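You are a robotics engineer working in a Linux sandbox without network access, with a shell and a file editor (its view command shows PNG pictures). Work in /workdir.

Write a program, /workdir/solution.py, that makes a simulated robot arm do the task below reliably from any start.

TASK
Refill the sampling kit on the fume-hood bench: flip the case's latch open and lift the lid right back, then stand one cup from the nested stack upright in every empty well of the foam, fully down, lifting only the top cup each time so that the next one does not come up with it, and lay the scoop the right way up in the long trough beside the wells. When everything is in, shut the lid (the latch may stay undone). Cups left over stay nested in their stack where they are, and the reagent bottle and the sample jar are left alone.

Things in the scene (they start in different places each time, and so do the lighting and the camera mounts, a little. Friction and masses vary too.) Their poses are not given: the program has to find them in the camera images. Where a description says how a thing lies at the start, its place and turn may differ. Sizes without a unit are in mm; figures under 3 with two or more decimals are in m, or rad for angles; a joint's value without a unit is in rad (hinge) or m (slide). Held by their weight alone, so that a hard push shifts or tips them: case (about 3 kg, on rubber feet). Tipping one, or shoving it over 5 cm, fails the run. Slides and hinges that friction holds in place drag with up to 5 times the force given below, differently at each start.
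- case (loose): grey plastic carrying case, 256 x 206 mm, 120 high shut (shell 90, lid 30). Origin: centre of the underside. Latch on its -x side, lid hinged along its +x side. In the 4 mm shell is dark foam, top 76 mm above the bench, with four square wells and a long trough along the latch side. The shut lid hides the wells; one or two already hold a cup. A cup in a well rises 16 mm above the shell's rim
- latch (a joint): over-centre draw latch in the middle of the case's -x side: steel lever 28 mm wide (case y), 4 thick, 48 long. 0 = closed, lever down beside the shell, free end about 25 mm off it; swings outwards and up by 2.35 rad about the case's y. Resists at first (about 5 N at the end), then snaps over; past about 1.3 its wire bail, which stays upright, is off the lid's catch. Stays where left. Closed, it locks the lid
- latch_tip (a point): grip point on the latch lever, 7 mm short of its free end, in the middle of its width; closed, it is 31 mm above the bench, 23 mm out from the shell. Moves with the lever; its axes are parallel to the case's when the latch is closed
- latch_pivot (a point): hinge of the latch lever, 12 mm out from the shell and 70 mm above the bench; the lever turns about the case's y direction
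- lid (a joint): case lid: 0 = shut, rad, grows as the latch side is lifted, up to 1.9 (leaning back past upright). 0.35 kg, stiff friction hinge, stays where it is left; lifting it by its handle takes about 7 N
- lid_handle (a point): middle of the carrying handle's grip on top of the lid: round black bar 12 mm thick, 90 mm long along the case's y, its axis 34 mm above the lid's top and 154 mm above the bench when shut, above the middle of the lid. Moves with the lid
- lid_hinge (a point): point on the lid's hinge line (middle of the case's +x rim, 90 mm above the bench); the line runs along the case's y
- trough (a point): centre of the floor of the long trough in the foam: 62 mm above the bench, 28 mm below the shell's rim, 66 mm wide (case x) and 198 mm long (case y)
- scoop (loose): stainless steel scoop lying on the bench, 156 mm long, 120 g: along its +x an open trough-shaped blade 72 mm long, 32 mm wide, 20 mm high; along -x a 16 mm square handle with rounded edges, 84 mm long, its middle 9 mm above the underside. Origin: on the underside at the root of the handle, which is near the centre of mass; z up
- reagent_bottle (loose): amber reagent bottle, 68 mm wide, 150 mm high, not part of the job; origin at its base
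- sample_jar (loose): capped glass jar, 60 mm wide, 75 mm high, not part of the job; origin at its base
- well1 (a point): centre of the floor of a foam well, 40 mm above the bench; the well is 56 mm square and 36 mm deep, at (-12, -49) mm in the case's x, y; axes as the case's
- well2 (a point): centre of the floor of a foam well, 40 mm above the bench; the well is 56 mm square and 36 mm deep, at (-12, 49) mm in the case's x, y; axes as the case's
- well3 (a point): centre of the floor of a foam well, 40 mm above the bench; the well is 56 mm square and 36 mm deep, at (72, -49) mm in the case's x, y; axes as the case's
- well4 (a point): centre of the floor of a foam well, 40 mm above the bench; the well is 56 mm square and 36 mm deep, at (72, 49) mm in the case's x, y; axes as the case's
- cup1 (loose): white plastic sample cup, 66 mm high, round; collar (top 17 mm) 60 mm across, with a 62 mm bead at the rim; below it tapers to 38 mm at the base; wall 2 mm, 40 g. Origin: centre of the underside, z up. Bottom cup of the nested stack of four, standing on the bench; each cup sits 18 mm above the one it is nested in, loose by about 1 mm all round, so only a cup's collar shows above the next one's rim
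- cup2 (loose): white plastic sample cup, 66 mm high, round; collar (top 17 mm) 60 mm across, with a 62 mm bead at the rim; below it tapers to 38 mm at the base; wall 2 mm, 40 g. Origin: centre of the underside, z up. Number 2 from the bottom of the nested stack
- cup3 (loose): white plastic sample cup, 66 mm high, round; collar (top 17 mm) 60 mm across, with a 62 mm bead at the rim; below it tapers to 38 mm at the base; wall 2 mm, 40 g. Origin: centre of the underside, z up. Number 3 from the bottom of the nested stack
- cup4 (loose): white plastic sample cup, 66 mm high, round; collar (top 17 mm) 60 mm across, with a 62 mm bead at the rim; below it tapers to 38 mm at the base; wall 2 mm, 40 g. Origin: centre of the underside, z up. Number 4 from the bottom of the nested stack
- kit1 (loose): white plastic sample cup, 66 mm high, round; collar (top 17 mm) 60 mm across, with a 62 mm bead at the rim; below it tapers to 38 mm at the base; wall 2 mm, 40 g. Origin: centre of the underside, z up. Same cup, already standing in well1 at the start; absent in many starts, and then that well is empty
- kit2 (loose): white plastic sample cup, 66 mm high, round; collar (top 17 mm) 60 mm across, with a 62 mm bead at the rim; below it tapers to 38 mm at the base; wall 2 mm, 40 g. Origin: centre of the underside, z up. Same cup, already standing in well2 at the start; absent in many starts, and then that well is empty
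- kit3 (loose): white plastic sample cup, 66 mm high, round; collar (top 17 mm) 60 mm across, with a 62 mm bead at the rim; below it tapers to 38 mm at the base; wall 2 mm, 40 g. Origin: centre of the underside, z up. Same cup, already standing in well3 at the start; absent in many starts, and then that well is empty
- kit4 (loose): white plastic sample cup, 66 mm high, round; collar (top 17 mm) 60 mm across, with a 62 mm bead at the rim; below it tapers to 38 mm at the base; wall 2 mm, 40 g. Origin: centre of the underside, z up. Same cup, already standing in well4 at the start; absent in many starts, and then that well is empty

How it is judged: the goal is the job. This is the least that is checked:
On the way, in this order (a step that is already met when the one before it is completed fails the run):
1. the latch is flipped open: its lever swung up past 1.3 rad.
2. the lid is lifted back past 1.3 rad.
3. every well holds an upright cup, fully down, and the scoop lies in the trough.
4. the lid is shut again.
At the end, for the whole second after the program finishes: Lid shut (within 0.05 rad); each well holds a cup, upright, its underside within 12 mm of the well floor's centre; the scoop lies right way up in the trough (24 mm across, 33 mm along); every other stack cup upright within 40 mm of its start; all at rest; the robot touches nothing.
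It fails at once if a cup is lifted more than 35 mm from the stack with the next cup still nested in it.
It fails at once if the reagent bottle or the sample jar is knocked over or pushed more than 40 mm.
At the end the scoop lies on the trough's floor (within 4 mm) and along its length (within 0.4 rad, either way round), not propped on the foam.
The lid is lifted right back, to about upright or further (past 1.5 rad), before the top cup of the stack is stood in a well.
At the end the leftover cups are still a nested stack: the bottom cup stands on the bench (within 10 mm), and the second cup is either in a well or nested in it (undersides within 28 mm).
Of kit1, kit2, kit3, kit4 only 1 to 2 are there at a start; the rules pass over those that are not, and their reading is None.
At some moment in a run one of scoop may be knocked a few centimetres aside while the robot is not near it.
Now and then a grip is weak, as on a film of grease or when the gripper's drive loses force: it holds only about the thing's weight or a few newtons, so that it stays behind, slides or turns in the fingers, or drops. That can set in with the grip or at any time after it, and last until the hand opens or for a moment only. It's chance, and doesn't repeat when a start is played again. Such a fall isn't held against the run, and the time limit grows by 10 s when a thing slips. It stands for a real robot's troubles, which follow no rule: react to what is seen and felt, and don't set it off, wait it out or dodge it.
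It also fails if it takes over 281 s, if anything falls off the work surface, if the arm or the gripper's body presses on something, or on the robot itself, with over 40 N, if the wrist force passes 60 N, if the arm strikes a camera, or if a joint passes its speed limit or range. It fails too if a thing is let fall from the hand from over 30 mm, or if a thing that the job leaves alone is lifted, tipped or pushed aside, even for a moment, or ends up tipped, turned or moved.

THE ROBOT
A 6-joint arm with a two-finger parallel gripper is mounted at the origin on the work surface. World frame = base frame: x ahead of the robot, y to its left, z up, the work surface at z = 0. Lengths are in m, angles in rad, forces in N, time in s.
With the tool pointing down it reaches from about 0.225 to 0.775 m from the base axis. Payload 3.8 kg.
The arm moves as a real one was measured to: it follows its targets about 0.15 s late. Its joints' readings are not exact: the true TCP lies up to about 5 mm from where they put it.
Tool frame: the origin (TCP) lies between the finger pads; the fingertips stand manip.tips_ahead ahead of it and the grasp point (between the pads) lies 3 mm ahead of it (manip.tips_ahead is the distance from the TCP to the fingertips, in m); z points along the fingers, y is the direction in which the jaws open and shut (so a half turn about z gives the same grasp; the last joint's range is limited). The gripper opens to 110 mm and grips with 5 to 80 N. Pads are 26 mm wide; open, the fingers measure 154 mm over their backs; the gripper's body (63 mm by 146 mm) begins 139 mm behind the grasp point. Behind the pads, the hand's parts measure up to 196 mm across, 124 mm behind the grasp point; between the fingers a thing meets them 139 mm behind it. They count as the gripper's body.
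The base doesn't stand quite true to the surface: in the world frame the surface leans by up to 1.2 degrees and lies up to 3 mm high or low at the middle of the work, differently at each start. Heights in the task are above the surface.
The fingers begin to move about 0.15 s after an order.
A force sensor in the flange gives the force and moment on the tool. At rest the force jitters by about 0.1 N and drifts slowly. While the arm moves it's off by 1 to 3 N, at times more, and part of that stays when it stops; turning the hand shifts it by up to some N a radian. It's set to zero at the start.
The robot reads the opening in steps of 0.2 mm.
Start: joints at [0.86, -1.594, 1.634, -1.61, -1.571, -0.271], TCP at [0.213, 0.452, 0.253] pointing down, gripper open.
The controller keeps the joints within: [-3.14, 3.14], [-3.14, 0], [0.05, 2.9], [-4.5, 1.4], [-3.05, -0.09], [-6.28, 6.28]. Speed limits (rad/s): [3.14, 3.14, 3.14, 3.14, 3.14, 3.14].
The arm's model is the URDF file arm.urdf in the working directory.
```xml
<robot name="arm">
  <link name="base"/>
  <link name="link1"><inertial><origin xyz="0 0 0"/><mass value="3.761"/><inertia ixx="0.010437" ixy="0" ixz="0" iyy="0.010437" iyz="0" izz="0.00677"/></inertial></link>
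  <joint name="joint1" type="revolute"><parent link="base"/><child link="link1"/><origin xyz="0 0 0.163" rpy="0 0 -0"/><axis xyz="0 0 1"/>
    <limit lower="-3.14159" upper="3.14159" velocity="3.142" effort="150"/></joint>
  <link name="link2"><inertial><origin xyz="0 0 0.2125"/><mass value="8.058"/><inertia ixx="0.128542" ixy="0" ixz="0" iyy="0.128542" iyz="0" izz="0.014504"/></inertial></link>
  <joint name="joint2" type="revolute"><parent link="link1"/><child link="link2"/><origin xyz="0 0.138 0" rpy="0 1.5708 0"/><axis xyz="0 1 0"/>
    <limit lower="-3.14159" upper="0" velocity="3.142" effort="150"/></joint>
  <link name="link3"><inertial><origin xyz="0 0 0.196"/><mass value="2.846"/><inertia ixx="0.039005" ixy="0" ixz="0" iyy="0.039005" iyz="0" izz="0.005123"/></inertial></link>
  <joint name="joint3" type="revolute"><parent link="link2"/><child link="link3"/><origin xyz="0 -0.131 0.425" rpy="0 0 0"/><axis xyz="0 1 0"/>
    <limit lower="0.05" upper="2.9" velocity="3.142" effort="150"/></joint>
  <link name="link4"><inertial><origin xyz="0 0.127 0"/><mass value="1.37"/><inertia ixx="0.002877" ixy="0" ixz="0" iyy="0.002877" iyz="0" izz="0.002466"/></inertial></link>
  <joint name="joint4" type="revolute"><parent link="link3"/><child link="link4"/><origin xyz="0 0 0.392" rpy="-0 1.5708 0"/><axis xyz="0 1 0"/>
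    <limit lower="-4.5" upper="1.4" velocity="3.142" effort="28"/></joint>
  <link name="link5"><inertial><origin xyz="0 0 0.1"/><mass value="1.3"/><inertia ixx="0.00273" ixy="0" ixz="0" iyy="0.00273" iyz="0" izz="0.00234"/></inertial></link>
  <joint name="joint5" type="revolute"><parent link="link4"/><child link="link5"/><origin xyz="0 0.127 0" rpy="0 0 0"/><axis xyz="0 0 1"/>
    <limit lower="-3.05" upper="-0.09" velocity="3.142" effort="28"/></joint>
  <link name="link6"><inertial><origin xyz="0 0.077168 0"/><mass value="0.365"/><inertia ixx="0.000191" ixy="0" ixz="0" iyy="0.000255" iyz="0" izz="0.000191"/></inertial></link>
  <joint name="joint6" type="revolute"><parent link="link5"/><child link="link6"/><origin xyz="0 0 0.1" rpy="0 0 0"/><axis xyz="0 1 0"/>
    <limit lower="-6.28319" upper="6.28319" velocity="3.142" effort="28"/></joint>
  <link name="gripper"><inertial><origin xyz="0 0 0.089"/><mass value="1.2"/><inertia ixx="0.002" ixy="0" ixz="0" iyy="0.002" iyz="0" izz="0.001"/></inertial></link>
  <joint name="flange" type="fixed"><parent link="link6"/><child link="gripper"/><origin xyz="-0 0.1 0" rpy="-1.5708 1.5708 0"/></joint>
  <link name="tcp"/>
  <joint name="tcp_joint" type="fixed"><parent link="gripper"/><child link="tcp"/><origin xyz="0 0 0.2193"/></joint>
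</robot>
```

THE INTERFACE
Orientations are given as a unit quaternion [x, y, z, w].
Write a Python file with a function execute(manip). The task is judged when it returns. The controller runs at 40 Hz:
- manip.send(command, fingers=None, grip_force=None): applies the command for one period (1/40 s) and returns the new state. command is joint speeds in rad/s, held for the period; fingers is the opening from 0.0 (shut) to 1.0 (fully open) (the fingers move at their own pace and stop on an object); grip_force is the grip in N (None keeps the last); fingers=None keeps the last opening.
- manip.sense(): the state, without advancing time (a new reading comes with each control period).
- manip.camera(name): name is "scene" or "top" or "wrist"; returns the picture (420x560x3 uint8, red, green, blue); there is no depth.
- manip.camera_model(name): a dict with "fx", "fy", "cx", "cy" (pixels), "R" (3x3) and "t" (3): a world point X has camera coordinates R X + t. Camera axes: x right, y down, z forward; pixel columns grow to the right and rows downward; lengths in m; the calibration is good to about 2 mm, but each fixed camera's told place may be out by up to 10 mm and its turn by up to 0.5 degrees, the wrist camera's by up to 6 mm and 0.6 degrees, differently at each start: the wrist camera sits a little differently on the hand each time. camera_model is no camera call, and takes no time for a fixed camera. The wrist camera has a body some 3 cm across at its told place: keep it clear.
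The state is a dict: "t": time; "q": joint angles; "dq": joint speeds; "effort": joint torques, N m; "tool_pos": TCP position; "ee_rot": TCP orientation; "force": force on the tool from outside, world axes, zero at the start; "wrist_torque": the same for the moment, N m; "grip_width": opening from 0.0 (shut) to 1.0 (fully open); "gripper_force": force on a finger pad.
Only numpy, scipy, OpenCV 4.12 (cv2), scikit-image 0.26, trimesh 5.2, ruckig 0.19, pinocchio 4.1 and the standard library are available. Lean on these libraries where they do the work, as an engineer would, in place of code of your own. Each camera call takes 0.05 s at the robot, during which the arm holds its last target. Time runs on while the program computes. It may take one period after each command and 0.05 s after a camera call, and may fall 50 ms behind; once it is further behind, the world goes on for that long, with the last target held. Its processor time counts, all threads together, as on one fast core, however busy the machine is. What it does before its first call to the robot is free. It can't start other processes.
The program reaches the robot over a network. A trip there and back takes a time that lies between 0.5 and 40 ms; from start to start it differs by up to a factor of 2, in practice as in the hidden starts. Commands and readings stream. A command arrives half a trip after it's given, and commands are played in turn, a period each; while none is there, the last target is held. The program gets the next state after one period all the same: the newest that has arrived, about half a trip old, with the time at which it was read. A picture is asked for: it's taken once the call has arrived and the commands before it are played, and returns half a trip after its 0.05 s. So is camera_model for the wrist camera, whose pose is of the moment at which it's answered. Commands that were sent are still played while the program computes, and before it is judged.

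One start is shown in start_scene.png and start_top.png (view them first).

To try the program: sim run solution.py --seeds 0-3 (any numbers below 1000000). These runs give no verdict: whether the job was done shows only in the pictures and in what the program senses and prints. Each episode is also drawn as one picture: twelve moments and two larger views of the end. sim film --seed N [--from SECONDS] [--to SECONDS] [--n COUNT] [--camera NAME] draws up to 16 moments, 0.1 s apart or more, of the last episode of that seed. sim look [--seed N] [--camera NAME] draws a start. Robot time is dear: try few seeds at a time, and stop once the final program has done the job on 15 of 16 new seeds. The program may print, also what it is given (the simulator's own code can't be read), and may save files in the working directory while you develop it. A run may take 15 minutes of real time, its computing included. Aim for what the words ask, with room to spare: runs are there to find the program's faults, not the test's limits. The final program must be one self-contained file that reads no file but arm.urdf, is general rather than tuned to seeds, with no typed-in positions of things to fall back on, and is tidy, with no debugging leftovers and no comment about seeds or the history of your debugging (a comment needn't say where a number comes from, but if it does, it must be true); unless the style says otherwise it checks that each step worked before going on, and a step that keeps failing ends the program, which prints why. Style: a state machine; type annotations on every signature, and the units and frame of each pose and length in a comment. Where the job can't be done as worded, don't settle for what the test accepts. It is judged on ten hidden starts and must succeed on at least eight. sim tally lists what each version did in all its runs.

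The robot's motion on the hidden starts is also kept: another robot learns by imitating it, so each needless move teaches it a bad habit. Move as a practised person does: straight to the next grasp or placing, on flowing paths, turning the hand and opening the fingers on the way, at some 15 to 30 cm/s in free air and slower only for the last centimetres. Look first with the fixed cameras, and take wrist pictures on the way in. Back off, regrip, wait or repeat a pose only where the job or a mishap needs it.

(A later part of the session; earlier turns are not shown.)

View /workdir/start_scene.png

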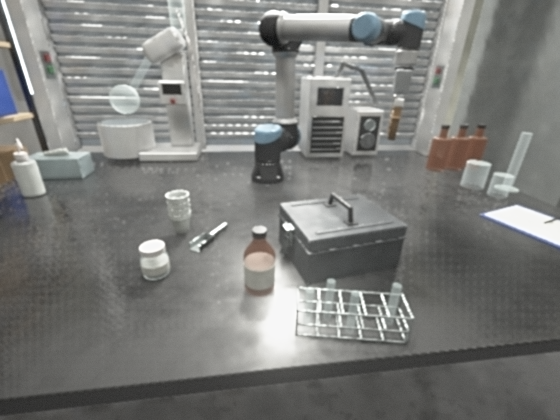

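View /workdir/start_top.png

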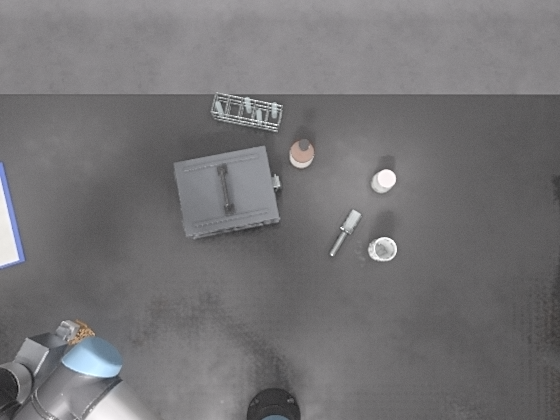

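```bash
cd /workdir; wc -l parts/*; cat parts/0_head.py parts/1_arm.py parts/2_cam.py
```

```bash
cd /workdir; cat parts/3_search.py parts/4_fit.py
```

```bash
cd /workdir; cat parts/5_grasps.py; cat dev/run.py dev/inj.py dev/faults.json dev/ed.py
```

```bash
cd /workdir; head -c 29000 parts/6_job.py
```

```bash
cd /workdir; tail -c +29001 parts/6_job.py
```

```text
  149 parts/0_head.py
  204 parts/1_arm.py
   93 parts/2_cam.py
  126 parts/3_search.py
  249 parts/4_fit.py
  139 parts/5_grasps.py
  836 parts/6_job.py
 1796 total
"""Refill the sampling kit: unlatch and open the case, fill the wells, stow the scoop, shut the lid.

Units are m, rad, N and s throughout. Frames:
  world  the robot's base frame, as the joint readings give it
  tool   origin at the TCP, z along the fingers, y along the jaws; the wrist camera is on its -x side
  case   origin at the centre of the underside, latch at -x, hinge at +x, z up
  cup    origin at the centre of the rim, z from the base towards the rim
  scoop  origin under the root of the handle, blade along +x, z up
A Frame is a 4x4 homogeneous matrix; it is in the world frame unless its comment says otherwise.
"""
from __future__ import annotations

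from collections import Counter, deque
from dataclasses import dataclass, field, replace
from enum import Enum, auto
from typing import Any, Callable, Iterable, Sequence

import cv2
import numpy as np
import pinocchio as pin

Array = np.ndarray
Frame = np.ndarray

cv2.setNumThreads(1)

# The robot (m, tool frame).
PERIOD = 1 / 40
FULL_OPENING = 0.110
TIPS_AHEAD = 0.022
WRIST_LAST_ROW = 360  # pixels: below this the wrist camera may see the gripper's body
MAX_JOINT_SPEED = 2.4  # rad/s
JOINT_LOW = np.array([-3.14, -3.14, 0.05, -4.5, -3.05, -6.28])  # rad
JOINT_HIGH = np.array([3.14, 0.0, 2.9, 1.4, -0.09, 6.28])  # rad

# The case (m, case frame). The wells nearest the hinge come first, and are filled first.
CASE_HALF = np.array([0.128, 0.103])
SHELL_TOP, LID_TOP, FOAM_TOP = 0.090, 0.120, 0.076
HINGE = np.array([0.128, 0.0, 0.090])
HANDLE = np.array([0.0, 0.0, 0.154])
LATCH_PIVOT = np.array([-0.140, 0.0, 0.070])
LATCH_TIP = np.array([-0.151, 0.0, 0.031])
LATCH_OPEN = 1.95  # rad, as far as the lever is swung
LEVER_TO_TCP = np.array([-0.006, 0.0, 0.010])  # from the middle of the pinch on the lever
WELLS = np.array([[0.072, -0.049, 0.040], [0.072, 0.049, 0.040], [-0.012, -0.049, 0.040], [-0.012, 0.049, 0.040]])
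WELL_HALF = 0.028
TROUGH = np.array([-0.091, 0.0, 0.062])
TROUGH_HALF = np.array([0.033, 0.099])

# The loose things (m).
CUP_HEIGHT, CUP_RADIUS, CUP_PITCH, STACK_CUPS = 0.066, 0.031, 0.018, 4
CUP_GRIP_DEPTH = 0.012  # of collar between the pads; the next cup's rim is CUP_PITCH down
CUP_LYING_TILT = 1.35  # rad from upright, of a cup that rests on its collar and the edge of its base
SCOOP_HANDLE, SCOOP_BLADE = 0.084, 0.072
BOTTLE_RADIUS, BOTTLE_HEIGHT = 0.034, 0.150
JAR_RADIUS, JAR_HEIGHT = 0.030, 0.075

# Speeds of the TCP (m/s) and of the hand's turning (rad/s).
FAST, BRISK, SLOW, CREEP = 0.28, 0.15, 0.08, 0.04
TURN_RATE = 1.4

# Forces at which the hand stops (N): in free air, and while it grips or works a hinge.
FREE_AIR_FORCE, WORKING_FORCE = 22.0, 38.0

UP = np.array([0.0, 0.0, 1.0])


class JobFailed(Exception):
    """The job cannot go on; the message says why."""


class StepFailed(Exception):
    """One try at a step went wrong; the message says how."""


# ---------------------------------------------------------------- geometry

def shift(x: float = 0.0, y: float = 0.0, z: float = 0.0) -> Frame:
    """A pure translation (m)."""
    frame = np.eye(4)
    frame[:3, 3] = x, y, z
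    return frame


def turn(x: float = 0.0, y: float = 0.0, z: float = 0.0) -> Frame:
    """A pure rotation, given as a rotation vector (rad)."""
    frame = np.eye(4)
    frame[:3, :3] = pin.exp3(np.array([x, y, z], float))
    return frame


def apply(frame: Frame, points: Array) -> Array:
    """Points (..., 3) given in `frame`, expressed in that frame's parent (m)."""
    return np.asarray(points) @ frame[:3, :3].T + frame[:3, 3]


def heading(frame: Frame) -> float:
    """Direction of the frame's x axis about the world's z (rad)."""
    return float(np.arctan2(frame[1, 0], frame[0, 0]))


def wrap(angle: float) -> float:
    """The same angle within +-pi (rad)."""
    return (angle + np.pi) % (2 * np.pi) - np.pi


def raised(frame: Frame, height: float) -> Frame:
    """The frame moved straight up or down to this world height (m)."""
    return shift(z=height - frame[2, 3]) @ frame


def backed(tool: Frame, distance: float) -> Frame:
    """The tool frame drawn back along its fingers (m)."""
    return tool @ shift(z=-distance)


def lever_frame(angle: float) -> Frame:
    """Carries points of the closed lever to where they are at this latch angle (rad); case frame."""
    return shift(*LATCH_PIVOT) @ turn(y=angle) @ shift(*-LATCH_PIVOT)


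def lid_frame(angle: float) -> Frame:
    """Carries points of the shut lid to where they are at this lid angle (rad); case frame."""
    return shift(*HINGE) @ turn(y=angle) @ shift(*-HINGE)


def swing_angle(point: Array, pivot: Array, rest: Array) -> float:
    """How far (rad, 0 or more) a point has swung about the case's y from its rest place; all in m, case frame."""
    now, then = point - pivot, rest - pivot
    return max(float(np.arctan2(np.cross(then, now)[1], then[::2] @ now[::2])), 0.0)


DOWN = turn(x=np.pi)  # the tool pointing down, its x axis along the parent's x


def to_vector(frame: Frame, near_yaw: float) -> Array:
    """A tool frame as [x, y, z (m), lean x, lean y, yaw (rad)], world; the yaw is the one nearest near_yaw."""
    back = -frame[:3, 2]
    lean = np.array([-back[1], back[0], 0.0])
    lean *= np.arctan2(np.linalg.norm(lean), back[2]) / max(np.linalg.norm(lean), 1e-9)
    yaw = heading(turn(*-lean) @ frame)
    return np.r_[frame[:3, 3], lean[:2], near_yaw + wrap(yaw - near_yaw)]


def to_frame(vector: Array) -> Frame:
    """The inverse of to_vector."""
    return shift(*vector[:3]) @ turn(*vector[3:5]) @ turn(z=vector[5]) @ DOWN


# ---------------------------------------------------------------- the arm

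@dataclass
class Waypoint:
    """A place on the hand's path, and how to get there."""
    frame: Frame  # tool frame, world
    speed: float = FAST  # m/s on the way to it
    blend: float = 0.0  # m before and after it over which the corner is rounded
    opening: float | None = None  # m between the fingers, ordered on setting out for it


@dataclass
class Knot:
    """A point of the path with its corners rounded."""
    vector: Array  # tool pose, as from to_vector
    speed: float  # m/s
    opening: float | None  # m


class Arm:
    """Streams smooth Cartesian motion: a lead point runs along the path and the target is its moving average."""

    WINDOWS = (9, 6)  # periods, of the two moving averages
    GIVE_RATE = 0.0007  # m/s per N, when giving way
    GIVE_DEADBAND = 3.0  # N

    def __init__(self, manip: Any) -> None:
        self.manip = manip
        self.model = pin.buildModelFromUrdf("arm.urdf")
        self.data = self.model.createData()
        self.tcp = self.model.getFrameId("tcp")
        self.kernel = np.convolve(*[np.ones(n) / n for n in self.WINDOWS])
        self.state = manip.sense()
        self.target = np.array(self.state["q"])  # rad, the joint targets that the controller holds
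        self.lead = to_vector(self.forward(self.target), 0.0)
        self.trail = np.tile(self.lead, (len(self.kernel), 1))  # the lead's latest poses, oldest first
        self.path: deque[Knot] = deque()
        self.opening = FULL_OPENING  # m, as ordered
        self.grip_force = 20.0  # N, as ordered
        self.forces = deque([np.zeros(3)], maxlen=3)  # N, world: the latest readings
        self.force_zero = np.zeros(3)  # N, world
        self.force_limit = FREE_AIR_FORCE  # N
        self.giving = False  # whether the path gives way to forces across it

    def forward(self, q: Array) -> Frame:
        """Tool frame (world) at joint angles q (rad)."""
        pin.framesForwardKinematics(self.model, self.data, q)
        return self.data.oMf[self.tcp].homogeneous.copy()

    def inverse(self, frame: Frame) -> Array | None:
        """Joint angles (rad) near the present ones for a tool frame (world); None if it is out of reach or range."""
        q = self.target
        for _ in range(60):
            now = self.forward(q)
            error = np.r_[frame[:3, 3] - now[:3, 3], pin.log3(frame[:3, :3] @ now[:3, :3].T)]
            if np.linalg.norm(error) < 2e-5:
                return q if np.all((q > JOINT_LOW + 0.05) & (q < JOINT_HIGH - 0.05)) else None
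            jac = pin.computeFrameJacobian(self.model, self.data, q, self.tcp, pin.LOCAL_WORLD_ALIGNED)
            change = jac.T @ np.linalg.solve(jac @ jac.T + 1e-5 * np.eye(6), error)
            q = q + change * min(1.0, 0.4 / np.abs(change).max())
        return None

    def at_ease(self, frame: Frame, elbow: float = 0.35) -> bool:
        """Whether a tool frame (world) leaves the elbow bent by `elbow` rad and the gripper clear of the wrist."""
        q = self.inverse(frame)
        return q is not None and q[2] > elbow and -2.42 < q[4] < -0.5

    def link_origins(self) -> Array:
        """The shoulder, elbow and wrist joints and the TCP (m, world), as last read."""
        tcp = self.frame[:3, 3]
        return np.array([*(self.data.oMi[i].translation for i in range(1, 7)), tcp])

    @property
    def frame(self) -> Frame:
        """The tool frame as last read (world)."""
        return self.forward(np.array(self.state["q"]))

    @property
    def aim(self) -> Frame:
        """The tool frame of the lead point (world): where the hand stops if the path ends here."""
        return to_frame(self.lead)

    @property
    def width(self) -> float:
        """The gap between the fingers as last read (m)."""
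        return self.state["grip_width"] * FULL_OPENING

    @property
    def force(self) -> Array:
        """The force on the tool, averaged over the latest readings, since the last tare (N, world)."""
        return np.mean(self.forces, axis=0) - self.force_zero

    def tare(self) -> None:
        """Take the present force reading as zero."""
        self.force_zero = np.mean(self.forces, axis=0)

    def distance_to(self, frame: Frame) -> float:
        """How far the TCP is from the origin of a world frame (m)."""
        return float(np.linalg.norm(self.frame[:3, 3] - frame[:3, 3]))

    def plan(self, waypoints: Sequence[Waypoint]) -> None:
        """Replace the rest of the path; the motion under way flows into the new one."""
        vectors = [self.lead]
        for waypoint in waypoints:
            vectors.append(to_vector(waypoint.frame, vectors[-1][5]))
        self.path.clear()
        for i, waypoint in enumerate(waypoints):
            corner = vectors[i + 1]
            if waypoint.blend <= 0 or i + 1 == len(waypoints):
                self.path.append(Knot(corner, waypoint.speed, waypoint.opening))
                continue
            ends = []
            for other in (vectors[i], vectors[i + 2]):
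                length = max(np.linalg.norm((other - corner)[:3]), 1e-6)
                ends.append(corner + (other - corner) * min(0.5, waypoint.blend / length))
            for s in np.linspace(0, 1, 9):
                vector = (1 - s) ** 2 * ends[0] + 2 * s * (1 - s) * corner + s ** 2 * ends[1]
                speed = (1 - s) * waypoint.speed + s * waypoints[i + 1].speed
                self.path.append(Knot(vector, speed, waypoint.opening))

    def correct(self, change: Frame) -> None:
        """Move the rest of the path by a small rigid change (world), as when its goal has been seen better."""
        if not self.path:
            self.path.append(Knot(self.lead, SLOW, None))
        for knot in self.path:
            knot.vector = to_vector(change @ to_frame(knot.vector), knot.vector[5])

    def advance_lead(self) -> None:
        """Move the lead point one period along the path."""
        time_left = PERIOD
        while self.path and time_left > 0:
            knot = self.path[0]
            if knot.opening is not None:
                self.opening = knot.opening
            gap = knot.vector - self.lead
            needed = max(np.linalg.norm(gap[:3]) / knot.speed, np.linalg.norm(gap[3:]) / TURN_RATE)
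            if needed > time_left:
                self.lead = self.lead + gap * time_left / needed
            else:
                self.lead = self.path.popleft().vector
            time_left -= needed
        self.trail = np.vstack([self.trail[1:], self.lead])

    def give_way(self) -> None:
        """Shift the whole path with the force across it, so that the hand follows a hinge's true arc."""
        heading_now = (self.trail[3] - self.trail[0])[:3]
        heading_now /= np.linalg.norm(heading_now) + 1e-6
        across = self.force - heading_now * (heading_now @ self.force)
        size = max(np.linalg.norm(across), self.GIVE_DEADBAND)
        move = np.r_[across * (1 - self.GIVE_DEADBAND / size) * self.GIVE_RATE * PERIOD, 0, 0, 0]
        self.lead, self.trail = self.lead + move, self.trail + move
        for knot in self.path:
            knot.vector = knot.vector + move

    def step(self) -> None:
        """Run one control period."""
        self.advance_lead()
        if self.giving:
            self.give_way()
        q = self.inverse(to_frame(self.kernel @ self.trail))
        if q is None:
            raise JobFailed("the path leaves the arm's reach")
        speeds = (q - self.target) / PERIOD
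        speeds *= min(1.0, MAX_JOINT_SPEED / max(np.abs(speeds).max(), 1e-9))
        self.target = self.target + speeds * PERIOD
        self.state = self.manip.send(speeds, self.opening / FULL_OPENING, self.grip_force)
        self.forces.append(np.array(self.state["force"]))
        if np.linalg.norm(self.force) > self.force_limit:
            raise StepFailed(f"the hand met a force of over {self.force_limit:.0f} N")

    def run(self, until: Callable[[], bool] = lambda: False, within: float = 0.003) -> bool:
        """Follow the path until `until` holds (True) or the TCP is `within` m of the path's end (False)."""
        settling = 0
        while not until():
            if not self.path:
                settling += 1
                if self.distance_to(self.aim) < within or settling > 32:
                    return False
            self.step()
        return True

    def wait(self, seconds: float) -> None:
        """Carry on for a time."""
        for _ in range(round(seconds / PERIOD)):
            self.step()

    def halt(self, touching: bool = False) -> None:
        """Drop the path and stop: at the present target, or, when touching something, where the hand is."""
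        self.path.clear()
        self.lead = to_vector(self.frame, self.lead[5]) if touching else self.kernel @ self.trail
        self.trail[:] = self.lead

    def move_fingers(self, opening: float, force: float) -> None:
        """Order an opening (m) with a grip force (N), and wait until the fingers are there or have stalled."""
        self.opening, self.grip_force = opening, force
        self.wait(0.175)
        widths: deque[float] = deque(maxlen=3)
        for _ in range(80):
            self.step()
            widths.append(self.width)
            if abs(self.width - opening) < 0.002 or (len(widths) == 3 and np.ptp(widths) < 0.0005):
                break


# ---------------------------------------------------------------- pictures

@dataclass
class View:
    """A picture and the camera that took it."""
    image: Array  # RGB
    intrinsics: Array  # 3x3, pixels
    camera: Frame  # camera frame (x right, y down, z forward), world
    hidden: Array = field(init=False)  # 1 at the pixels that are to be ignored

    def __post_init__(self) -> None:
        self.hidden = np.zeros(self.image.shape[:2], np.uint8)

    def project(self, points: Array) -> Array:
        """Pixels (..., 2) of world points (..., 3; m)."""
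        rays = (points - self.camera[:3, 3]) @ self.camera[:3, :3] @ self.intrinsics.T
        return rays[..., :2] / np.maximum(rays[..., 2:], 1e-3)

    def point_at(self, pixel: Array, height: float) -> Array:
        """The world point (m) at this height that a pixel sees."""
        ray = self.camera[:3, :3] @ np.linalg.solve(self.intrinsics, [*pixel, 1])
        return self.camera[:3, 3] + ray * (height - self.camera[2, 3]) / ray[2]

    def scale_at(self, height: float) -> float:
        """Pixels per m on a level plane at this world height (m), for a camera that looks down."""
        return self.intrinsics[0, 0] / (self.camera[2, 3] - height)

    def hide(self, points: Array) -> None:
        """Mark the convex hull of these world points (m) as hidden."""
        cv2.fillConvexPoly(self.hidden, cv2.convexHull(self.project(points).astype(np.int32)), 1)

    def bare(self) -> View:
        """The same view with nothing hidden."""
        return View(self.image, self.intrinsics, self.camera)

    def log_grey(self, blur: float = 0.8) -> Array:
        """Smoothed log brightness, in which a contrast does not depend on the lighting."""
        grey = cv2.cvtColor(self.image, cv2.COLOR_RGB2GRAY).astype(np.float32)
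        return self.masked(np.log(cv2.GaussianBlur(grey, (0, 0), blur) + 10))

    def light(self) -> Array:
        """Linear light relative to the picture's median, in which a white thing's edge is not displaced by blur."""
        grey = cv2.cvtColor(self.image, cv2.COLOR_RGB2GRAY).astype(np.float32)
        return self.masked(cv2.GaussianBlur(cv2.pow(grey / float(np.median(grey[::8, ::8])), 2.2), (0, 0), 0.8))

    def masked(self, channel: Array) -> Array:
        """The channel with NaN where the picture is hidden."""
        channel[self.hidden > 0] = np.nan
        return channel

    def redness(self) -> Array:
        """Red minus blue, high on the orange fingers and the amber bottle."""
        return self.masked(cv2.GaussianBlur(self.image[..., 0].astype(np.float32) - self.image[..., 2], (0, 0), 0.8))

    def rectify(self, channel: Array, plane: Frame, pitch: float, half: int) -> Array:
        """Resample a channel on the x-y plane of a frame: `pitch` m a cell, `half` cells each way from its origin."""
        corner = np.linalg.inv(self.camera) @ plane @ shift(-half * pitch, -half * pitch)
        warp = self.intrinsics @ (corner[:3, [0, 1, 3]] * [pitch, pitch, 1])
        return cv2.warpPerspective(channel, warp, (2 * half + 1,) * 2, borderMode=cv2.BORDER_REPLICATE,
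                                   flags=cv2.INTER_LINEAR | cv2.WARP_INVERSE_MAP)


def view_from_model(image: Array, model: dict[str, Any]) -> View:
    """A View with the camera where camera_model says it is."""
    world = np.eye(4)
    world[:3, :3], world[:3, 3] = model["R"], model["t"]
    intrinsics = np.array([[model["fx"], 0, model["cx"]], [0, model["fy"], model["cy"]], [0, 0, 1]])
    return View(image, intrinsics, np.linalg.inv(world))


def sample(channel: Array, pixels: Array) -> Array:
    """A channel's values at pixels (n, m, 2); NaN outside the picture."""
    return cv2.remap(channel, pixels.astype(np.float32), None, cv2.INTER_LINEAR, borderValue=np.nan)


def at_offset(cells: Array, dx: int, dy: int) -> Array:
    """For each cell, the value dx columns and dy rows further on."""
    return np.roll(cells, (-dy, -dx), (0, 1))


def peak(score: Array, plane: Frame, pitch: float) -> tuple[float, Frame]:
    """The highest score of a rectified map, and the plane's frame moved to that cell."""
    _, value, _, cell = cv2.minMaxLoc(score)
    return value, plane @ shift(*(np.array(cell) - len(score) // 2) * pitch)


def annulus(inner: float, outer: float) -> Array:
    """A ring-shaped averaging kernel; radii in cells."""
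    radius = np.hypot(*np.mgrid[-int(outer):int(outer) + 1, -int(outer):int(outer) + 1])
    ring = ((radius >= inner) & (radius <= outer)).astype(np.float32)
    return ring / ring.sum()
```

```text
# ---------------------------------------------------------------- searching a picture

WORK_CENTRE = np.array([0.45, 0.0])  # m, world: the searches cover the arm's reach about this point
WORK_HALF = 0.52  # m


def search_case(top: View) -> Frame:
    """The shut case (world), from its lid's outline, the dark handle and the latch standing out on one side."""
    pitch, grey = 0.004, top.log_grey()
    nx, ny = np.round(CASE_HALF / pitch).astype(int)
    found = []
    for yaw in np.arange(0, np.pi, 0.06):
        plane = shift(*WORK_CENTRE, LID_TOP) @ turn(z=yaw)
        cells = top.rectify(grey, plane, pitch, int(WORK_HALF / pitch))
        ends = np.abs(cv2.blur(np.clip(cv2.Sobel(cells, -1, 1, 0) / 4, -0.1, 0.1), (1, 2 * ny - 3)))
        sides = np.abs(cv2.blur(np.clip(cv2.Sobel(cells, -1, 0, 1) / 4, -0.1, 0.1), (2 * nx - 3, 1)))
        strip = cv2.blur(cells, (1, 21))
        bar = np.clip(np.minimum(at_offset(strip, 4, 0), at_offset(strip, -4, 0)) - strip, 0, 0.15)
        score = (at_offset(ends, nx, 0) + at_offset(ends, -nx, 0) + at_offset(sides, 0, ny)
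                 + at_offset(sides, 0, -ny) + cv2.dilate(bar, np.ones((5, 5))))
        found.append(peak(score, plane, pitch))
    score, lid = max(found, key=lambda item: item[0])
    if score < 0.3:
        raise JobFailed("the case is not to be seen")
    options = [lid @ shift(z=-LID_TOP) @ turn(z=yaw) for yaw in (0, np.pi)]

    def latch_texture(case: Frame) -> float:
        cells = top.rectify(grey, case @ shift(LATCH_PIVOT[0] - 0.004, 0, SHELL_TOP), 0.002, 16)
        return float(np.abs(np.diff(cells[:, 12:21], axis=0)).mean())

    return max(options, key=latch_texture)


def search_round(top: View, channel: Array, height: float, score_of: Callable[[Array], Array]) -> tuple[float, Array]:
    """Best score and place (m, world) of a round thing whose top is at this height (m); cells are 2.5 mm."""
    plane = shift(*WORK_CENTRE, height)
    score, frame = peak(score_of(top.rectify(channel, plane, 0.0025, int(WORK_HALF / 0.0025))), plane, 0.0025)
    return score, frame[:3, 3]


def ring_min(cells: Array, inner: float, outer: float) -> Array:
    """The lowest value on a ring about each cell; radii in cells."""
    return cv2.erode(cells, (annulus(inner, outer) > 0).astype(np.uint8))


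def ring_mean(cells: Array, inner: float, outer: float) -> Array:
    """The mean value on a ring about each cell; radii in cells."""
    return cv2.filter2D(cells, -1, annulus(inner, outer))


def search_stack(top: View) -> Array:
    """Centre of the top cup's rim (m, world): a bright ring, darker within and much darker without."""
    def score_of(cells: Array) -> Array:
        rim = ring_mean(cells, 10.5, 12)
        return np.minimum(3 * (rim - ring_mean(cells, 0, 7)), ring_min(cells, 10, 11) - ring_mean(cells, 15, 18))

    score, rim = search_round(top, top.log_grey(0.5), CUP_HEIGHT + (STACK_CUPS - 1) * CUP_PITCH, score_of)
    if score < 0.1:
        raise JobFailed("the stack of cups is not to be seen")
    return rim


def search_jar(top: View) -> Array:
    """Centre of the jar's cap (m, world): a solid bright disc."""
    return search_round(top, top.log_grey(0.5), JAR_HEIGHT,
                        lambda cells: ring_min(cells, 0, 8) - ring_mean(cells, 15, 18))[1]


def search_bottle(top: View, tcp: Array) -> Array:
    """Centre of the bottle's shoulder (m, world): an amber disc, away from the orange fingers at tcp (m, world)."""
    def score_of(cells: Array) -> Array:
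        amber = np.clip(cells, 0, 25)
        return ring_mean(amber, 7, 13) - 2 * ring_mean(amber, 17, 21)

    redness = cv2.circle(top.redness(), top.project(tcp).astype(int).tolist(), 50, 0, -1)
    return search_round(top, redness, 0.7 * BOTTLE_HEIGHT, score_of)[1]


def search_scoop(view: View, centre: Array, half: float, height: float,
                 ignore: Array | None = None) -> tuple[float, Frame]:
    """Score and frame (world) of a scoop lying at this height (m) within `half` m of centre (m, world x and y).

    The scoop is a narrow and a wide bright strip, end to end. The hull of the points `ignore` (m, world) is left out.
    """
    pitch, grey = 0.004, view.bare().log_grey(0.0015 * view.scale_at(height))
    if ignore is not None:
        cv2.fillConvexPoly(grey, cv2.convexHull(view.project(ignore).astype(np.int32)), float(np.median(grey)))
    found = []
    for yaw in np.arange(0, np.pi, 0.1):
        plane = shift(*centre[:2], height + 0.012) @ turn(z=yaw)
        cells = view.rectify(grey, plane, pitch, int((half + SCOOP_HANDLE) / pitch))
        strips = []
        for inside, outside in ((1, 3), (3, 5)):
            flanks = [np.clip(at_offset(cells, 0, side * inside) - at_offset(cells, 0, side * outside), -0.3, 0.3)
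                      + np.clip(cells - at_offset(cells, 0, side * (outside + 1)), -0.3, 0.3) for side in (1, -1)]
            strips.append(cv2.blur(np.minimum(*flanks), (19, 1)))
        for way in (1, -1):
            handle, blade = at_offset(strips[0], -10 * way, 0), at_offset(strips[1], 9 * way, 0)
            beyond = np.maximum(at_offset(strips[0], -32 * way, 0), 0) + np.maximum(at_offset(strips[1], 29 * way, 0), 0)
            score, frame = peak(np.minimum(handle, blade) + (handle + blade - beyond) / 2, plane, pitch)
            found.append((score, frame @ shift(z=-0.012) @ turn(z=0 if way == 1 else np.pi)))
    return max(found, key=lambda item: item[0])


def search_white_blob(view: View, near: Array, known: Sequence[Array], before: View | None = None) -> Array | None:
    """The pixel of the white, cup-sized blob nearest to a world point (m).

    known holds the world points (m) of each thing that is to be passed over. With `before`, an earlier picture
    from the same fixed camera, only blobs that are new count.
    """
    scale, bare = view.scale_at(near[2]), view.bare()
    grey = bare.log_grey()
    for points in known:
        bare.hide(points)
    window = np.ones((int(0.1 * scale) | 1,) * 2, np.uint8)
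    white = (cv2.morphologyEx(grey, cv2.MORPH_TOPHAT, window) > 0.3) & (grey > np.median(grey) + 0.25)
    white &= (view.hidden | bare.hidden) == 0
    if before is not None:
        white &= grey - before.log_grey() > 0.25
    white = cv2.morphologyEx(white.astype(np.uint8), cv2.MORPH_CLOSE, np.ones((int(0.008 * scale) | 1,) * 2))
    white = cv2.morphologyEx(white, cv2.MORPH_OPEN, (annulus(0, 0.0185 * scale) > 0).astype(np.uint8))
    _, _, stats, centres = cv2.connectedComponentsWithStats(white)
    centres = centres[1:][stats[1:, cv2.CC_STAT_AREA] < (0.085 * scale) ** 2]
    return min(centres, key=lambda centre: np.linalg.norm(centre - view.project(near)), default=None)


# ---------------------------------------------------------------- fitting outlines

@dataclass
class Outline:
    """Points on a thing's visible edges, in its own frame."""
    points: Array  # (n, 3), m
    tangents: Array  # (n, 3), unit vectors
    polarity: Array  # (n,): +1 brighter to the tangent's left as seen by the camera, -1 darker there, 0 either

    def __add__(self, other: Outline) -> Outline:
        return Outline(np.vstack([self.points, other.points]), np.vstack([self.tangents, other.tangents]),
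                       np.r_[self.polarity, other.polarity])

    def moved(self, frame: Frame) -> Outline:
        """The outline expressed in the frame's parent."""
        return Outline(apply(frame, self.points), self.tangents @ frame[:3, :3].T, self.polarity)

    def in_view(self, view: View, frame: Frame) -> tuple[Array, Array]:
        """Pixels of the points when the thing is at `frame` (world), and unit normals to their left."""
        pixels = view.project(apply(frame, self.points))
        along = view.project(apply(frame, self.points + 1e-3 * self.tangents)) - pixels
        return pixels, along[:, ::-1] * [1, -1] / (np.linalg.norm(along, axis=1, keepdims=True) + 1e-9)


def polyline(corners: Sequence[Sequence[float]], polarity: int, spacing: float = 0.005) -> Outline:
    """An outline along straight edges between corners (m), a point every `spacing` m."""
    points, tangents = [], []
    for start, end in zip(np.array(corners[:-1]), np.array(corners[1:])):
        length = np.linalg.norm(end - start)
        count = max(round(length / spacing), 1)
        points += [start + (end - start) * (i + 1) / (count + 1) for i in range(count)]
        tangents += [(end - start) / length] * count
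    return Outline(np.array(points), np.array(tangents), np.full(len(points), polarity))


def rectangle(centre: Sequence[float], half: Sequence[float], polarity: int, spacing: float = 0.005) -> Outline:
    """A level rectangle (m); polarity +1 means brighter inside, seen from above."""
    signs = np.array([[-1, -1, 0], [1, -1, 0], [1, 1, 0], [-1, 1, 0], [-1, -1, 0]])
    return polyline(np.array(centre) + signs * [*half, 0], polarity, spacing)


def circle(radius: float, height: float, polarity: int) -> Outline:
    """A level circle about the z axis (m); polarity +1 means brighter inside, seen from above."""
    angles = np.linspace(0, 2 * np.pi, 90, endpoint=False)
    cos, sin, zero = np.cos(angles), np.sin(angles), np.zeros(90)
    return Outline(np.c_[radius * cos, radius * sin, zero + height], np.c_[-sin, cos, zero], np.full(90, polarity))


@dataclass
class Fit:
    """The result of fitting an outline."""
    frame: Frame  # the thing's frame, world
    matched: float  # the share of the outline in view that lies on edges


def best(fits: Iterable[Fit]) -> Fit:
    """The fit that matches most."""
    return max(fits, key=lambda fit: fit.matched)


def nudged(frame: Frame, change: Array) -> Frame:
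    """The frame after a small shift (m) and turn (rad) along its own axes."""
    return frame @ shift(*change[:3]) @ turn(*change[3:])


def signed(slopes: Array, polarity: Array) -> Array:
    """Slopes (n, m) across n edges, made positive where they agree with the edge's polarity; 0 where unseen."""
    slopes = np.nan_to_num(slopes)
    return np.where(polarity[:, None] == 0, np.abs(slopes), slopes * polarity[:, None])


def slide_outline(view: View, channel: Array, outline: Outline, frame: Frame, reach: float, contrast: float) -> Frame:
    """Shift the frame (world) across the line of sight, by up to `reach` m, to where the outline meets most edges."""
    pixels, normals = outline.in_view(view, frame)
    depth = apply(np.linalg.inv(view.camera), apply(frame, outline.points.mean(axis=0)))[2]
    scale = view.intrinsics[0, 0] / depth
    steps = np.arange(-reach * scale, reach * scale + 1, 2.0)
    moves = np.stack(np.meshgrid(steps, steps), axis=-1).reshape(-1, 2)
    places = pixels[:, None] + moves
    slopes = sample(channel, places + 2 * normals[:, None]) - sample(channel, places - 2 * normals[:, None])
    move = moves[np.clip(signed(slopes, outline.polarity), -contrast, contrast).sum(axis=0).argmax()]
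    return shift(*view.camera[:3, :2] @ move / scale) @ frame


def fit_outline(view: View, channel: Array, outline: Outline, prior: Frame, sigma: Sequence[float],
                reach: float, contrast: float) -> Fit:
    """Fit a thing's frame (world) to the edges of a picture.

    sigma is how well `prior` is known along its own axes (3 in m, 3 in rad), reach how far to search (m),
    contrast the step in `channel` that makes a full edge.
    """
    starts = prior, slide_outline(view, channel, outline, prior, reach, contrast)
    return best(snap_outline(view, channel, outline, prior, sigma, start, contrast) for start in starts)


def nearest_edges(channel: Array, pixels: Array, normals: Array, polarity: Array, window: float) -> tuple[Array, Array]:
    """Offsets (pixels) along the normals to the strongest edge within about `window`, and its step; NaN if unseen."""
    steps = np.arange(-window - 1, window + 1.1, 0.5)
    profile = sample(channel, pixels[:, None] + steps[:, None] * normals[:, None])
    slopes, steps = signed(profile[:, 4:] - profile[:, :-4], polarity), steps[2:-2]
    top = (slopes * np.exp(-0.5 * (steps / window) ** 2))[:, 1:-1].argmax(axis=1) + 1
    before, at, after = (slopes[np.arange(len(top)), top + i] for i in (-1, 0, 1))
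    offsets = steps[top] + np.clip(0.25 * (after - before) / (2 * at - before - after + 1e-9), -0.5, 0.5)
    return offsets, np.where(np.isfinite(profile).all(axis=1), at * (at >= np.maximum(before, after)), np.nan)


def snap_outline(view: View, channel: Array, outline: Outline, prior: Frame, sigma: Sequence[float],
                 start: Frame, contrast: float) -> Fit:
    """Robust Gauss-Newton fit to the edges nearest the outline at `start` (world); see fit_outline."""
    away = np.linalg.inv(prior) @ start
    change = np.r_[away[:3, 3], pin.log3(away[:3, :3])]
    stiffness = 1 / np.square(sigma)
    matched = 0.0
    for window in (7.0, 6.0, 4.0, 3.0, 3.0, 2.5, 2.5):  # pixels
        pixels, normals = outline.in_view(view, nudged(prior, change))
        offsets, strengths = nearest_edges(channel, pixels, normals, outline.polarity, window)
        trust = np.clip(np.nan_to_num(strengths) / contrast, 0, 1) ** 2
        jac = np.stack([((view.project(apply(nudged(prior, change + 1e-5 * axis), outline.points)) - pixels)
                         * normals).sum(axis=1) / 1e-5 for axis in np.eye(6)], axis=1)
        update = np.zeros(6)
        for _ in range(4):
            weights = trust / (1 + ((offsets - jac @ update) / (0.3 * window)) ** 2) ** 2 / 2
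            update = np.linalg.solve((jac.T * weights) @ jac + np.diag(stiffness),
                                     (jac.T * weights) @ offsets - stiffness * change)
        change = change + update
        matched = trust[np.abs(offsets - jac @ update) < 1.5].sum() / max(np.isfinite(strengths).sum(), 0.5 * len(trust))
    return Fit(nudged(prior, change), float(matched))


def finger_outline(opening: float) -> Outline:
    """The fingers' silhouette as the wrist camera sees it, at this opening (m); tool frame."""
    gap = opening / 2 + 0.0005
    corners = np.array([[-0.0107, gap + 0.0271, -0.028], [-0.0107, gap + 0.0060, 0.018],
                        [-0.0082, gap, TIPS_AHEAD], [0.0122, gap, TIPS_AHEAD],
                        [0.0147, gap, 0.019], [0.0147, gap, -0.045]])
    edges = [polyline(pair * [1, side, 1], -side, 0.002) for side in (1, -1) for pair in corners.reshape(3, 2, 3)]
    return sum(edges[1:], edges[0])


# Outlines in the case frame, the scoop frame and the cup frame.
LID_OUTLINE = rectangle((0, 0, LID_TOP), CASE_HALF, 0)
RIBS_OUTLINE = (rectangle((0, 0.0785, 0.123), (0.104, 0.005), 1, 0.008)
                + rectangle((0, -0.0785, 0.123), (0.104, 0.005), 1, 0.008))
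LEVER_OUTLINE = polyline([(-0.142, 0.014, 0.062), (-0.156, 0.014, 0.023), (-0.156, -0.014, 0.023),
                          (-0.142, -0.014, 0.062)], 0, 0.002)
SCOOP_OUTLINE = (polyline([(-0.076, -0.008, 0.012), (-0.004, -0.008, 0.012)], 1, 0.003)
                 + polyline([(-0.004, 0.008, 0.012), (-0.076, 0.008, 0.012)], 1, 0.003)
                 + polyline([(0, -0.016, 0.020), (0.068, -0.016, 0.020)], 1, 0.003)
                 + polyline([(0.068, 0.016, 0.020), (0, 0.016, 0.020)], 1, 0.003)
                 + polyline([(0, 0.016, 0.020), (0, 0.009, 0.020)], 1, 0.0015)
                 + polyline([(0, -0.009, 0.020), (0, -0.016, 0.020)], 1, 0.0015)
                 + polyline([(-0.083, 0.004, 0.009), (-0.083, -0.004, 0.009)], 1, 0.001)
                 + polyline([(SCOOP_BLADE, -0.012, 0.002), (SCOOP_BLADE, 0.012, 0.002)], 1, 0.002))
HOLLOW_OUTLINE = polyline([(0.06, 0.0138, 0.020), (0.002, 0.0138, 0.020), (0.002, -0.0138, 0.020),
                           (0.06, -0.0138, 0.020)], -1, 0.002)  # inside the blade's walls
RIM_OUTLINE = circle(CUP_RADIUS, 0, 1)
CUP_POINTS = np.vstack([circle(radius, height, 1).points[::2]
                        for radius, height in ((CUP_RADIUS, -0.001), (0.030, -0.017), (0.019, -CUP_HEIGHT))])


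def interior_outline(filled: Sequence[bool]) -> Outline:
    """The open case's rim, trough, empty wells and cups; case frame."""
    foam_edge = TROUGH[0] + TROUGH_HALF[0]
    outline = (rectangle((0, 0, SHELL_TOP), CASE_HALF - 0.004, -1)
               + polyline([(foam_edge, -0.09, FOAM_TOP), (foam_edge, 0.09, FOAM_TOP)], -1))
    for well, has_cup in zip(WELLS, filled):
        if has_cup:
            rim = RIM_OUTLINE.moved(shift(*well) @ shift(z=CUP_HEIGHT))
            outline += Outline(rim.points[::3], rim.tangents[::3], rim.polarity[::3])
        else:
            outline += rectangle((*well[:2], FOAM_TOP), (WELL_HALF, WELL_HALF), -1)
    return outline


def lid_outline(view: View, lid: Frame, bar_polarity: int = -1) -> Outline:
    """The lid's top, ribs and handle bar (case frame, lid shut), as seen when that frame is carried to `lid` (world)."""
    sight = apply(np.linalg.inv(lid), view.camera[:3, 3]) - HANDLE
    across = np.cross([0, 1, 0], sight)
    across *= 0.006 / np.linalg.norm(across)
    ends = np.array([[0, -0.042, 0], [0, 0.042, 0]])
    return (LID_OUTLINE + RIBS_OUTLINE + polyline(HANDLE + across + ends, bar_polarity, 0.003)
            + polyline(HANDLE - across - ends, bar_polarity, 0.003))


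def cup_outline(view: View, cup: Frame) -> Outline:
    """The silhouette (cup frame) of a cup that is at `cup` (world)."""
    pixels = view.project(apply(cup, CUP_POINTS)).astype(np.float32)
    hull = cv2.convexHull(pixels, clockwise=True, returnPoints=False).ravel()
    return polyline(CUP_POINTS[np.r_[hull, hull[0]]], 1, 0.003)


def fit_loose_cup(view: View, prior: Frame, sigma: Sequence[float]) -> Fit:
    """Fit a cup in any attitude by its silhouette; prior (world) and sigma are as for fit_outline."""
    light = view.light()
    first = fit_outline(view, light, cup_outline(view, prior), prior, sigma, 0.016, 0.4)
    return snap_outline(view, light, cup_outline(view, first.frame), prior, sigma, first.frame, 0.4)


def fit_scoop(view: View, prior: Frame, height_sigma: float, tilt_sigma: float = 0.001) -> Fit:
    """Fit the scoop near `prior` (world), whose height (m) and tilt (rad) are known to these sigmas."""
    sigma = [0.008, 0.008, height_sigma, 0.001, tilt_sigma, 0.06]
    return fit_outline(view, view.log_grey(), SCOOP_OUTLINE, prior, sigma, 0.016, 0.15)


class Eyes:
    """The top and wrist cameras."""

    # A finger and its carrier, with a margin: half the width (m), and the corners (m outward from the pad, tool z).
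    HAND_PARTS = ((0.0145, ((0, 0.023), (0.006, 0.023), (0.052, -0.074), (0, -0.074))),
                  (0.017, ((0, -0.078), (0.060, -0.078), (0.060, -0.130), (0, -0.130))))

    def __init__(self, manip: Any, arm: Arm) -> None:
        self.manip, self.arm = manip, arm
        self.top_model = manip.camera_model("top")
        told = view_from_model(manip.camera("wrist"), manip.camera_model("wrist"))
        self.intrinsics = told.intrinsics
        self.mount = np.linalg.inv(arm.frame) @ told.camera  # the wrist camera, tool frame
        self.calibrate_mount(told.image)

    def calibrate_mount(self, image: Array) -> None:
        """Correct the wrist camera's told place by where it sees the open fingers."""
        view = View(image, self.intrinsics, np.eye(4))
        view.hidden[WRIST_LAST_ROW:] = 1
        fingers = finger_outline(self.arm.width).moved(np.linalg.inv(self.mount))
        fit = fit_outline(view, view.redness(), fingers, np.eye(4), [0.003] * 3 + [0.005] * 3, 0.008, 6)
        if fit.matched < 0.3:
            raise JobFailed("the wrist camera does not see the fingers")
        self.mount = self.mount @ np.linalg.inv(fit.frame)

    def top(self, error: Array = np.zeros(3)) -> View:
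        """A top picture; `error` (m, world) is added to the camera's told place."""
        view = view_from_model(self.manip.camera("top"), self.top_model)
        view.camera = shift(*error) @ view.camera
        return view

    def wrist(self) -> View:
        """A wrist picture with the hand hidden, placed by the joint angles 0.05 s before the reading that follows it."""
        before = self.manip.sense()
        image = self.manip.camera("wrist")
        after = self.manip.sense()
        share = 1 - 0.05 / max(after["t"] - before["t"], 0.05)
        tool = self.arm.forward((1 - share) * np.array(before["q"]) + share * np.array(after["q"]))
        view = View(image, self.intrinsics, tool @ self.mount)
        view.hidden[WRIST_LAST_ROW:] = 1
        pad = after["grip_width"] * FULL_OPENING / 2 - 0.001
        for half, corners in self.HAND_PARTS:
            for side in (1, -1):
                view.hide(apply(tool, [(0.002 + x, side * (pad + y), z) for y, z in corners for x in (-half, half)]))
        return view
```

```text


# ---------------------------------------------------------------- grasps and clearance

def hand_points(opening: float) -> Array:
    """Points on the fingers, their carriers, the body and the camera at this opening (m); tool frame."""
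    points = [(-0.080, 0.016, -0.200), (-0.065, 0.016, -0.185)]
    points += [(x, y, -0.136) for x in (-0.032, 0, 0.032) for y in np.linspace(-0.073, 0.073, 7)]
    for z in np.linspace(TIPS_AHEAD, -0.128, 11):
        thickness = min(0.004 + 0.46 * (TIPS_AHEAD - z), 0.045)
        points += [(x, side * (opening / 2 + y), z) for x in (-0.013, 0, 0.013) for side in (1, -1)
                   for y in (0, thickness / 2, thickness)]
    return np.array(points)


@dataclass
class Post:
    """An upright cylinder that the hand must not touch."""
    centre: Array  # m, world x and y
    radius: float  # m
    height: float  # m, world z of its top

    def corners(self, margin: float) -> Array:
        """World points (m) whose convex hull holds the post with this margin (m)."""
        ring = circle(self.radius + margin, 0, 0).points[::6] + [*self.centre, 0]
        return np.vstack([ring, ring + (self.height + margin) * UP])

    def distance(self, points: Array) -> Array:
        """Distance (m) to each of the world points (n, 3), negative inside."""
        gaps = np.c_[np.linalg.norm(points[:, :2] - self.centre, axis=1) - self.radius, points[:, 2] - self.height]
        return np.linalg.norm(np.maximum(gaps, 0), axis=1) + np.minimum(gaps.max(axis=1), 0)


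@dataclass
class Block:
    """A box that the hand must not touch."""
    frame: Frame  # at its centre, world
    half: Sequence[float]  # m

    def distance(self, points: Array) -> Array:
        """Distance (m) to each of the world points (n, 3), negative inside."""
        gaps = np.abs(apply(np.linalg.inv(self.frame), points)) - self.half
        return np.linalg.norm(np.maximum(gaps, 0), axis=1) + np.minimum(gaps.max(axis=1), 0)


def clearance(tools: Sequence[Frame], hand: Array, obstacles: Sequence[Post | Block]) -> float:
    """The least distance (m) between the obstacles and the hand's points (tool frame) at these tool frames (world)."""
    points = np.vstack([apply(tool, hand) for tool in tools])
    return min(float(obstacle.distance(points).min()) for obstacle in obstacles)


def first_clear(options: Sequence[Any], clearance_of: Callable[[Any], float], enough: float) -> tuple[Any, float]:
    """The first option with `enough` clearance (m), or else the one with most; and its clearance."""
    tried = []
    for option in options:
        tried.append((option, clearance_of(option)))
        if tried[-1][1] >= enough:
            break
    return max(tried, key=lambda item: item[1])


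def lever_grasp(angle: float, roll: float) -> Frame:
    """Tool frame (case frame) that pinches the lever by its width at this latch angle, leaning clear of the bail.

    The hand keeps its orientation and the lever turns between the pads; roll (rad) leans the hand sideways.
    """
    pinch = apply(lever_frame(angle), LATCH_PIVOT + 0.91 * (LATCH_TIP - LATCH_PIVOT))
    return shift(*pinch) @ turn(x=roll) @ shift(*LEVER_TO_TCP) @ turn(y=-0.22) @ DOWN


@dataclass
class LidGrip:
    """How the hand holds the handle. The bar rolls between the pads, so the hand turns less than the lid."""
    widest: float  # rad, the lid angle to open to
    lean: float  # rad, of the hand along the bar towards the robot, which saves reach
    side: int  # +1 if the robot is on the case's +y side, else -1

    def grasp(self, angle: float) -> Frame:
        """Tool frame (case frame) at this lid angle (rad)."""
        lag = np.interp(angle, [0, self.widest], [0.44, 1.05])
        return (lid_frame(angle) @ shift(*HANDLE) @ turn(y=-lag) @ turn(x=-self.side * self.lean)
                @ turn(z=self.side * np.pi / 2) @ DOWN @ shift(z=-0.003))

    def detour(self) -> tuple[Frame, Frame]:
        """Tool frames (case frame) on the way round the open lid's near edge: behind the lid, and before it."""
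        side = self.side
        return (shift(0.275, side * 0.15, 0.27) @ turn(y=0.45) @ turn(x=-side * self.lean) @ turn(z=side * np.pi / 2) @ DOWN,
                shift(0.13, side * 0.20, 0.29) @ turn(y=0.15) @ turn(x=-side * 0.15) @ turn(z=side * 1.4) @ DOWN)


def cup_grasps(cup: Frame, yaw: float) -> list[Frame]:
    """Tool frames (world) across the collar of a cup (world), best first; yaw (rad) is the heading preferred.

    A cup on its side is taken with the hand leaning towards its rim, so that a quarter turn stands it up.
    """
    rim, axis = cup[:3, 3], cup[:3, 2]
    tilt = np.arccos(np.clip(axis[2], -1, 1))
    if tilt < 0.3:
        return [shift(*rim) @ shift(z=TIPS_AHEAD - CUP_GRIP_DEPTH) @ turn(z=yaw + off) @ DOWN
                for off in (0, 0.4, -0.4, 0.8, -0.8, 1.2, -1.2, 1.57)]
    collar = shift(*rim - 0.008 * axis) @ turn(z=np.arctan2(axis[1], axis[0]))
    return [backed(collar @ turn(y=lean) @ DOWN, TIPS_AHEAD - np.interp(tilt - lean, [0, 0.6], [0.003, 0.012]))
            for lean in np.minimum([0.7, 0.55, 0.4, 0.25], tilt)]


def cup_in_hand(tool: Frame, cup: Frame) -> Frame:
    """A cup's frame (world) in the tool frame, turned about its axis so that its y axis lies along the jaws."""
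    held = np.linalg.inv(tool) @ cup
    return held @ turn(z=np.arctan2(held[1, 0], -held[1, 1]))


@dataclass(frozen=True)
class ScoopGrip:
    """How the hand holds the scoop's handle."""
    along: float  # m from the handle's root
    pitch: float  # rad, lean of the hand along the scoop
    roll: float  # rad, lean of the hand across the scoop

    @property
    def opening(self) -> float:
        """The opening (m) on the way in: a hand that leans sideways opens less, to get its upper finger low."""
        return 0.028 if self.roll else 0.034

    @property
    def awkwardness(self) -> float:
        """How far this is from a square grip at the centre of mass."""
        return 15 * self.along + abs(self.pitch) + 2 * abs(self.roll) + 10 * abs(self.pitch * self.roll)

    def grasp(self, way: float) -> Frame:
        """Tool frame (scoop frame) with its lowest corner just off the bench; way (rad) is 0 or pi."""
        lowest = 0.013 * abs(np.sin(self.pitch)) + (self.opening / 2 + 0.002) * abs(np.sin(self.roll))
        along = self.along + 0.015 * max(self.pitch, 0)  # leaning over the blade, the fingers must miss its walls
        return (shift(-along, 0, max(lowest + 0.0005, 0.004)) @ turn(x=self.roll) @ turn(y=self.pitch)
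                @ turn(z=way) @ DOWN @ shift(z=-TIPS_AHEAD))


SCOOP_GRIPS = sorted((ScoopGrip(along, pitch, roll) for along in (0.018, 0.033, 0.048, 0.062)
                      for pitch in (0, 0.2, -0.2, 0.35, -0.35) for roll in (0, 0.15, -0.15, 0.28, -0.28, 0.4, -0.4)
                      if abs(pitch) + abs(roll) < 0.65), key=lambda grip: grip.awkwardness)
import sys; sys.path[:0]=['/workdir','/workdir/dev']
import solution, numpy as np
from rec import Rec
np.set_printoptions(suppress=True,precision=3)
def execute(m):
    m=Rec(m); name='r_%d'%(abs(m.camera_model('top')['t'][0])*1e6); print(name)
    solution.CLOCK=lambda: m.sense()['t']
    try: solution.execute(m)
    finally: m.save(name)
import sys; sys.path[:0]=['/workdir','/workdir/dev']
import solution, numpy as np, json
from rec import Rec
np.set_printoptions(suppress=True,precision=3)
class Inj(Rec):
    """Faults: (method, nth call, seconds after the grip holds / step start, seconds the width reading is frozen)."""
    def setup(s,faults):
        s.faults=faults; s.count={}; s.active=None; s.n=0
        for name in ('unlatch','open_lid','place_cup','place_scoop','shut_lid'):
            def wrap(f,name=name):
                def g(job):
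                    s.count[name]=s.count.get(name,0)+1; s.n=0
                    s.active=next((x for x in s.faults if x[0]==name and x[1]==s.count[name]),None)
                    return f(job)
                return g
            setattr(solution.Job,name,wrap(getattr(solution.Job,name)))
    def send(s,c,fingers=None,grip_force=None):
        a=s.active
        if a and (fingers==0 or s.n>0):
            s.n+=1; k=s.n-int(a[2]*40)
            if k==0: s.w=s.m.sense()['grip_width']; s.f=s.m.sense()['gripper_force']; print('INJECT',a,s.m.sense()['t'],s.m.sense()['tool_pos'])
            if 0<=k<max(a[3]*40,6): fingers=s.w+a[4]/110
            r=dict(Rec.send(s,c,fingers,grip_force))
            if 0<=k<a[3]*40+8: r['grip_width']=s.w; r['gripper_force']=s.f
            return r
        return Rec.send(s,c,fingers,grip_force)
def execute(m):
    m=Inj(m); name='i_%d'%(abs(m.camera_model('top')['t'][0])*1e6); print(name)
    m.setup(json.load(open('/workdir/dev/faults.json'))[name]); solution.CLOCK=lambda: m.sense()['t']
    try: solution.execute(m)
    finally: m.save(name)
{"i_11411":[["unlatch",1,0.3,0.4,10],["open_lid",1,0.5,0.25,14],["place_cup",1,1.3,0.2,12],["place_scoop",1,1.4,0.2,12]],
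 "i_5394":[["unlatch",1,0.65,0.3,10],["place_cup",1,0.45,0.2,12],["place_cup",2,1.45,0.2,12],["place_scoop",1,0.2,0.3,12],["shut_lid",1,1.6,0.2,12]]}
def sub(f,a,b):
    f='/workdir/parts/'+f; s=open(f).read(); assert s.count(a)==1,(f,a,s.count(a)); open(f,'w').write(s.replace(a,b))
```

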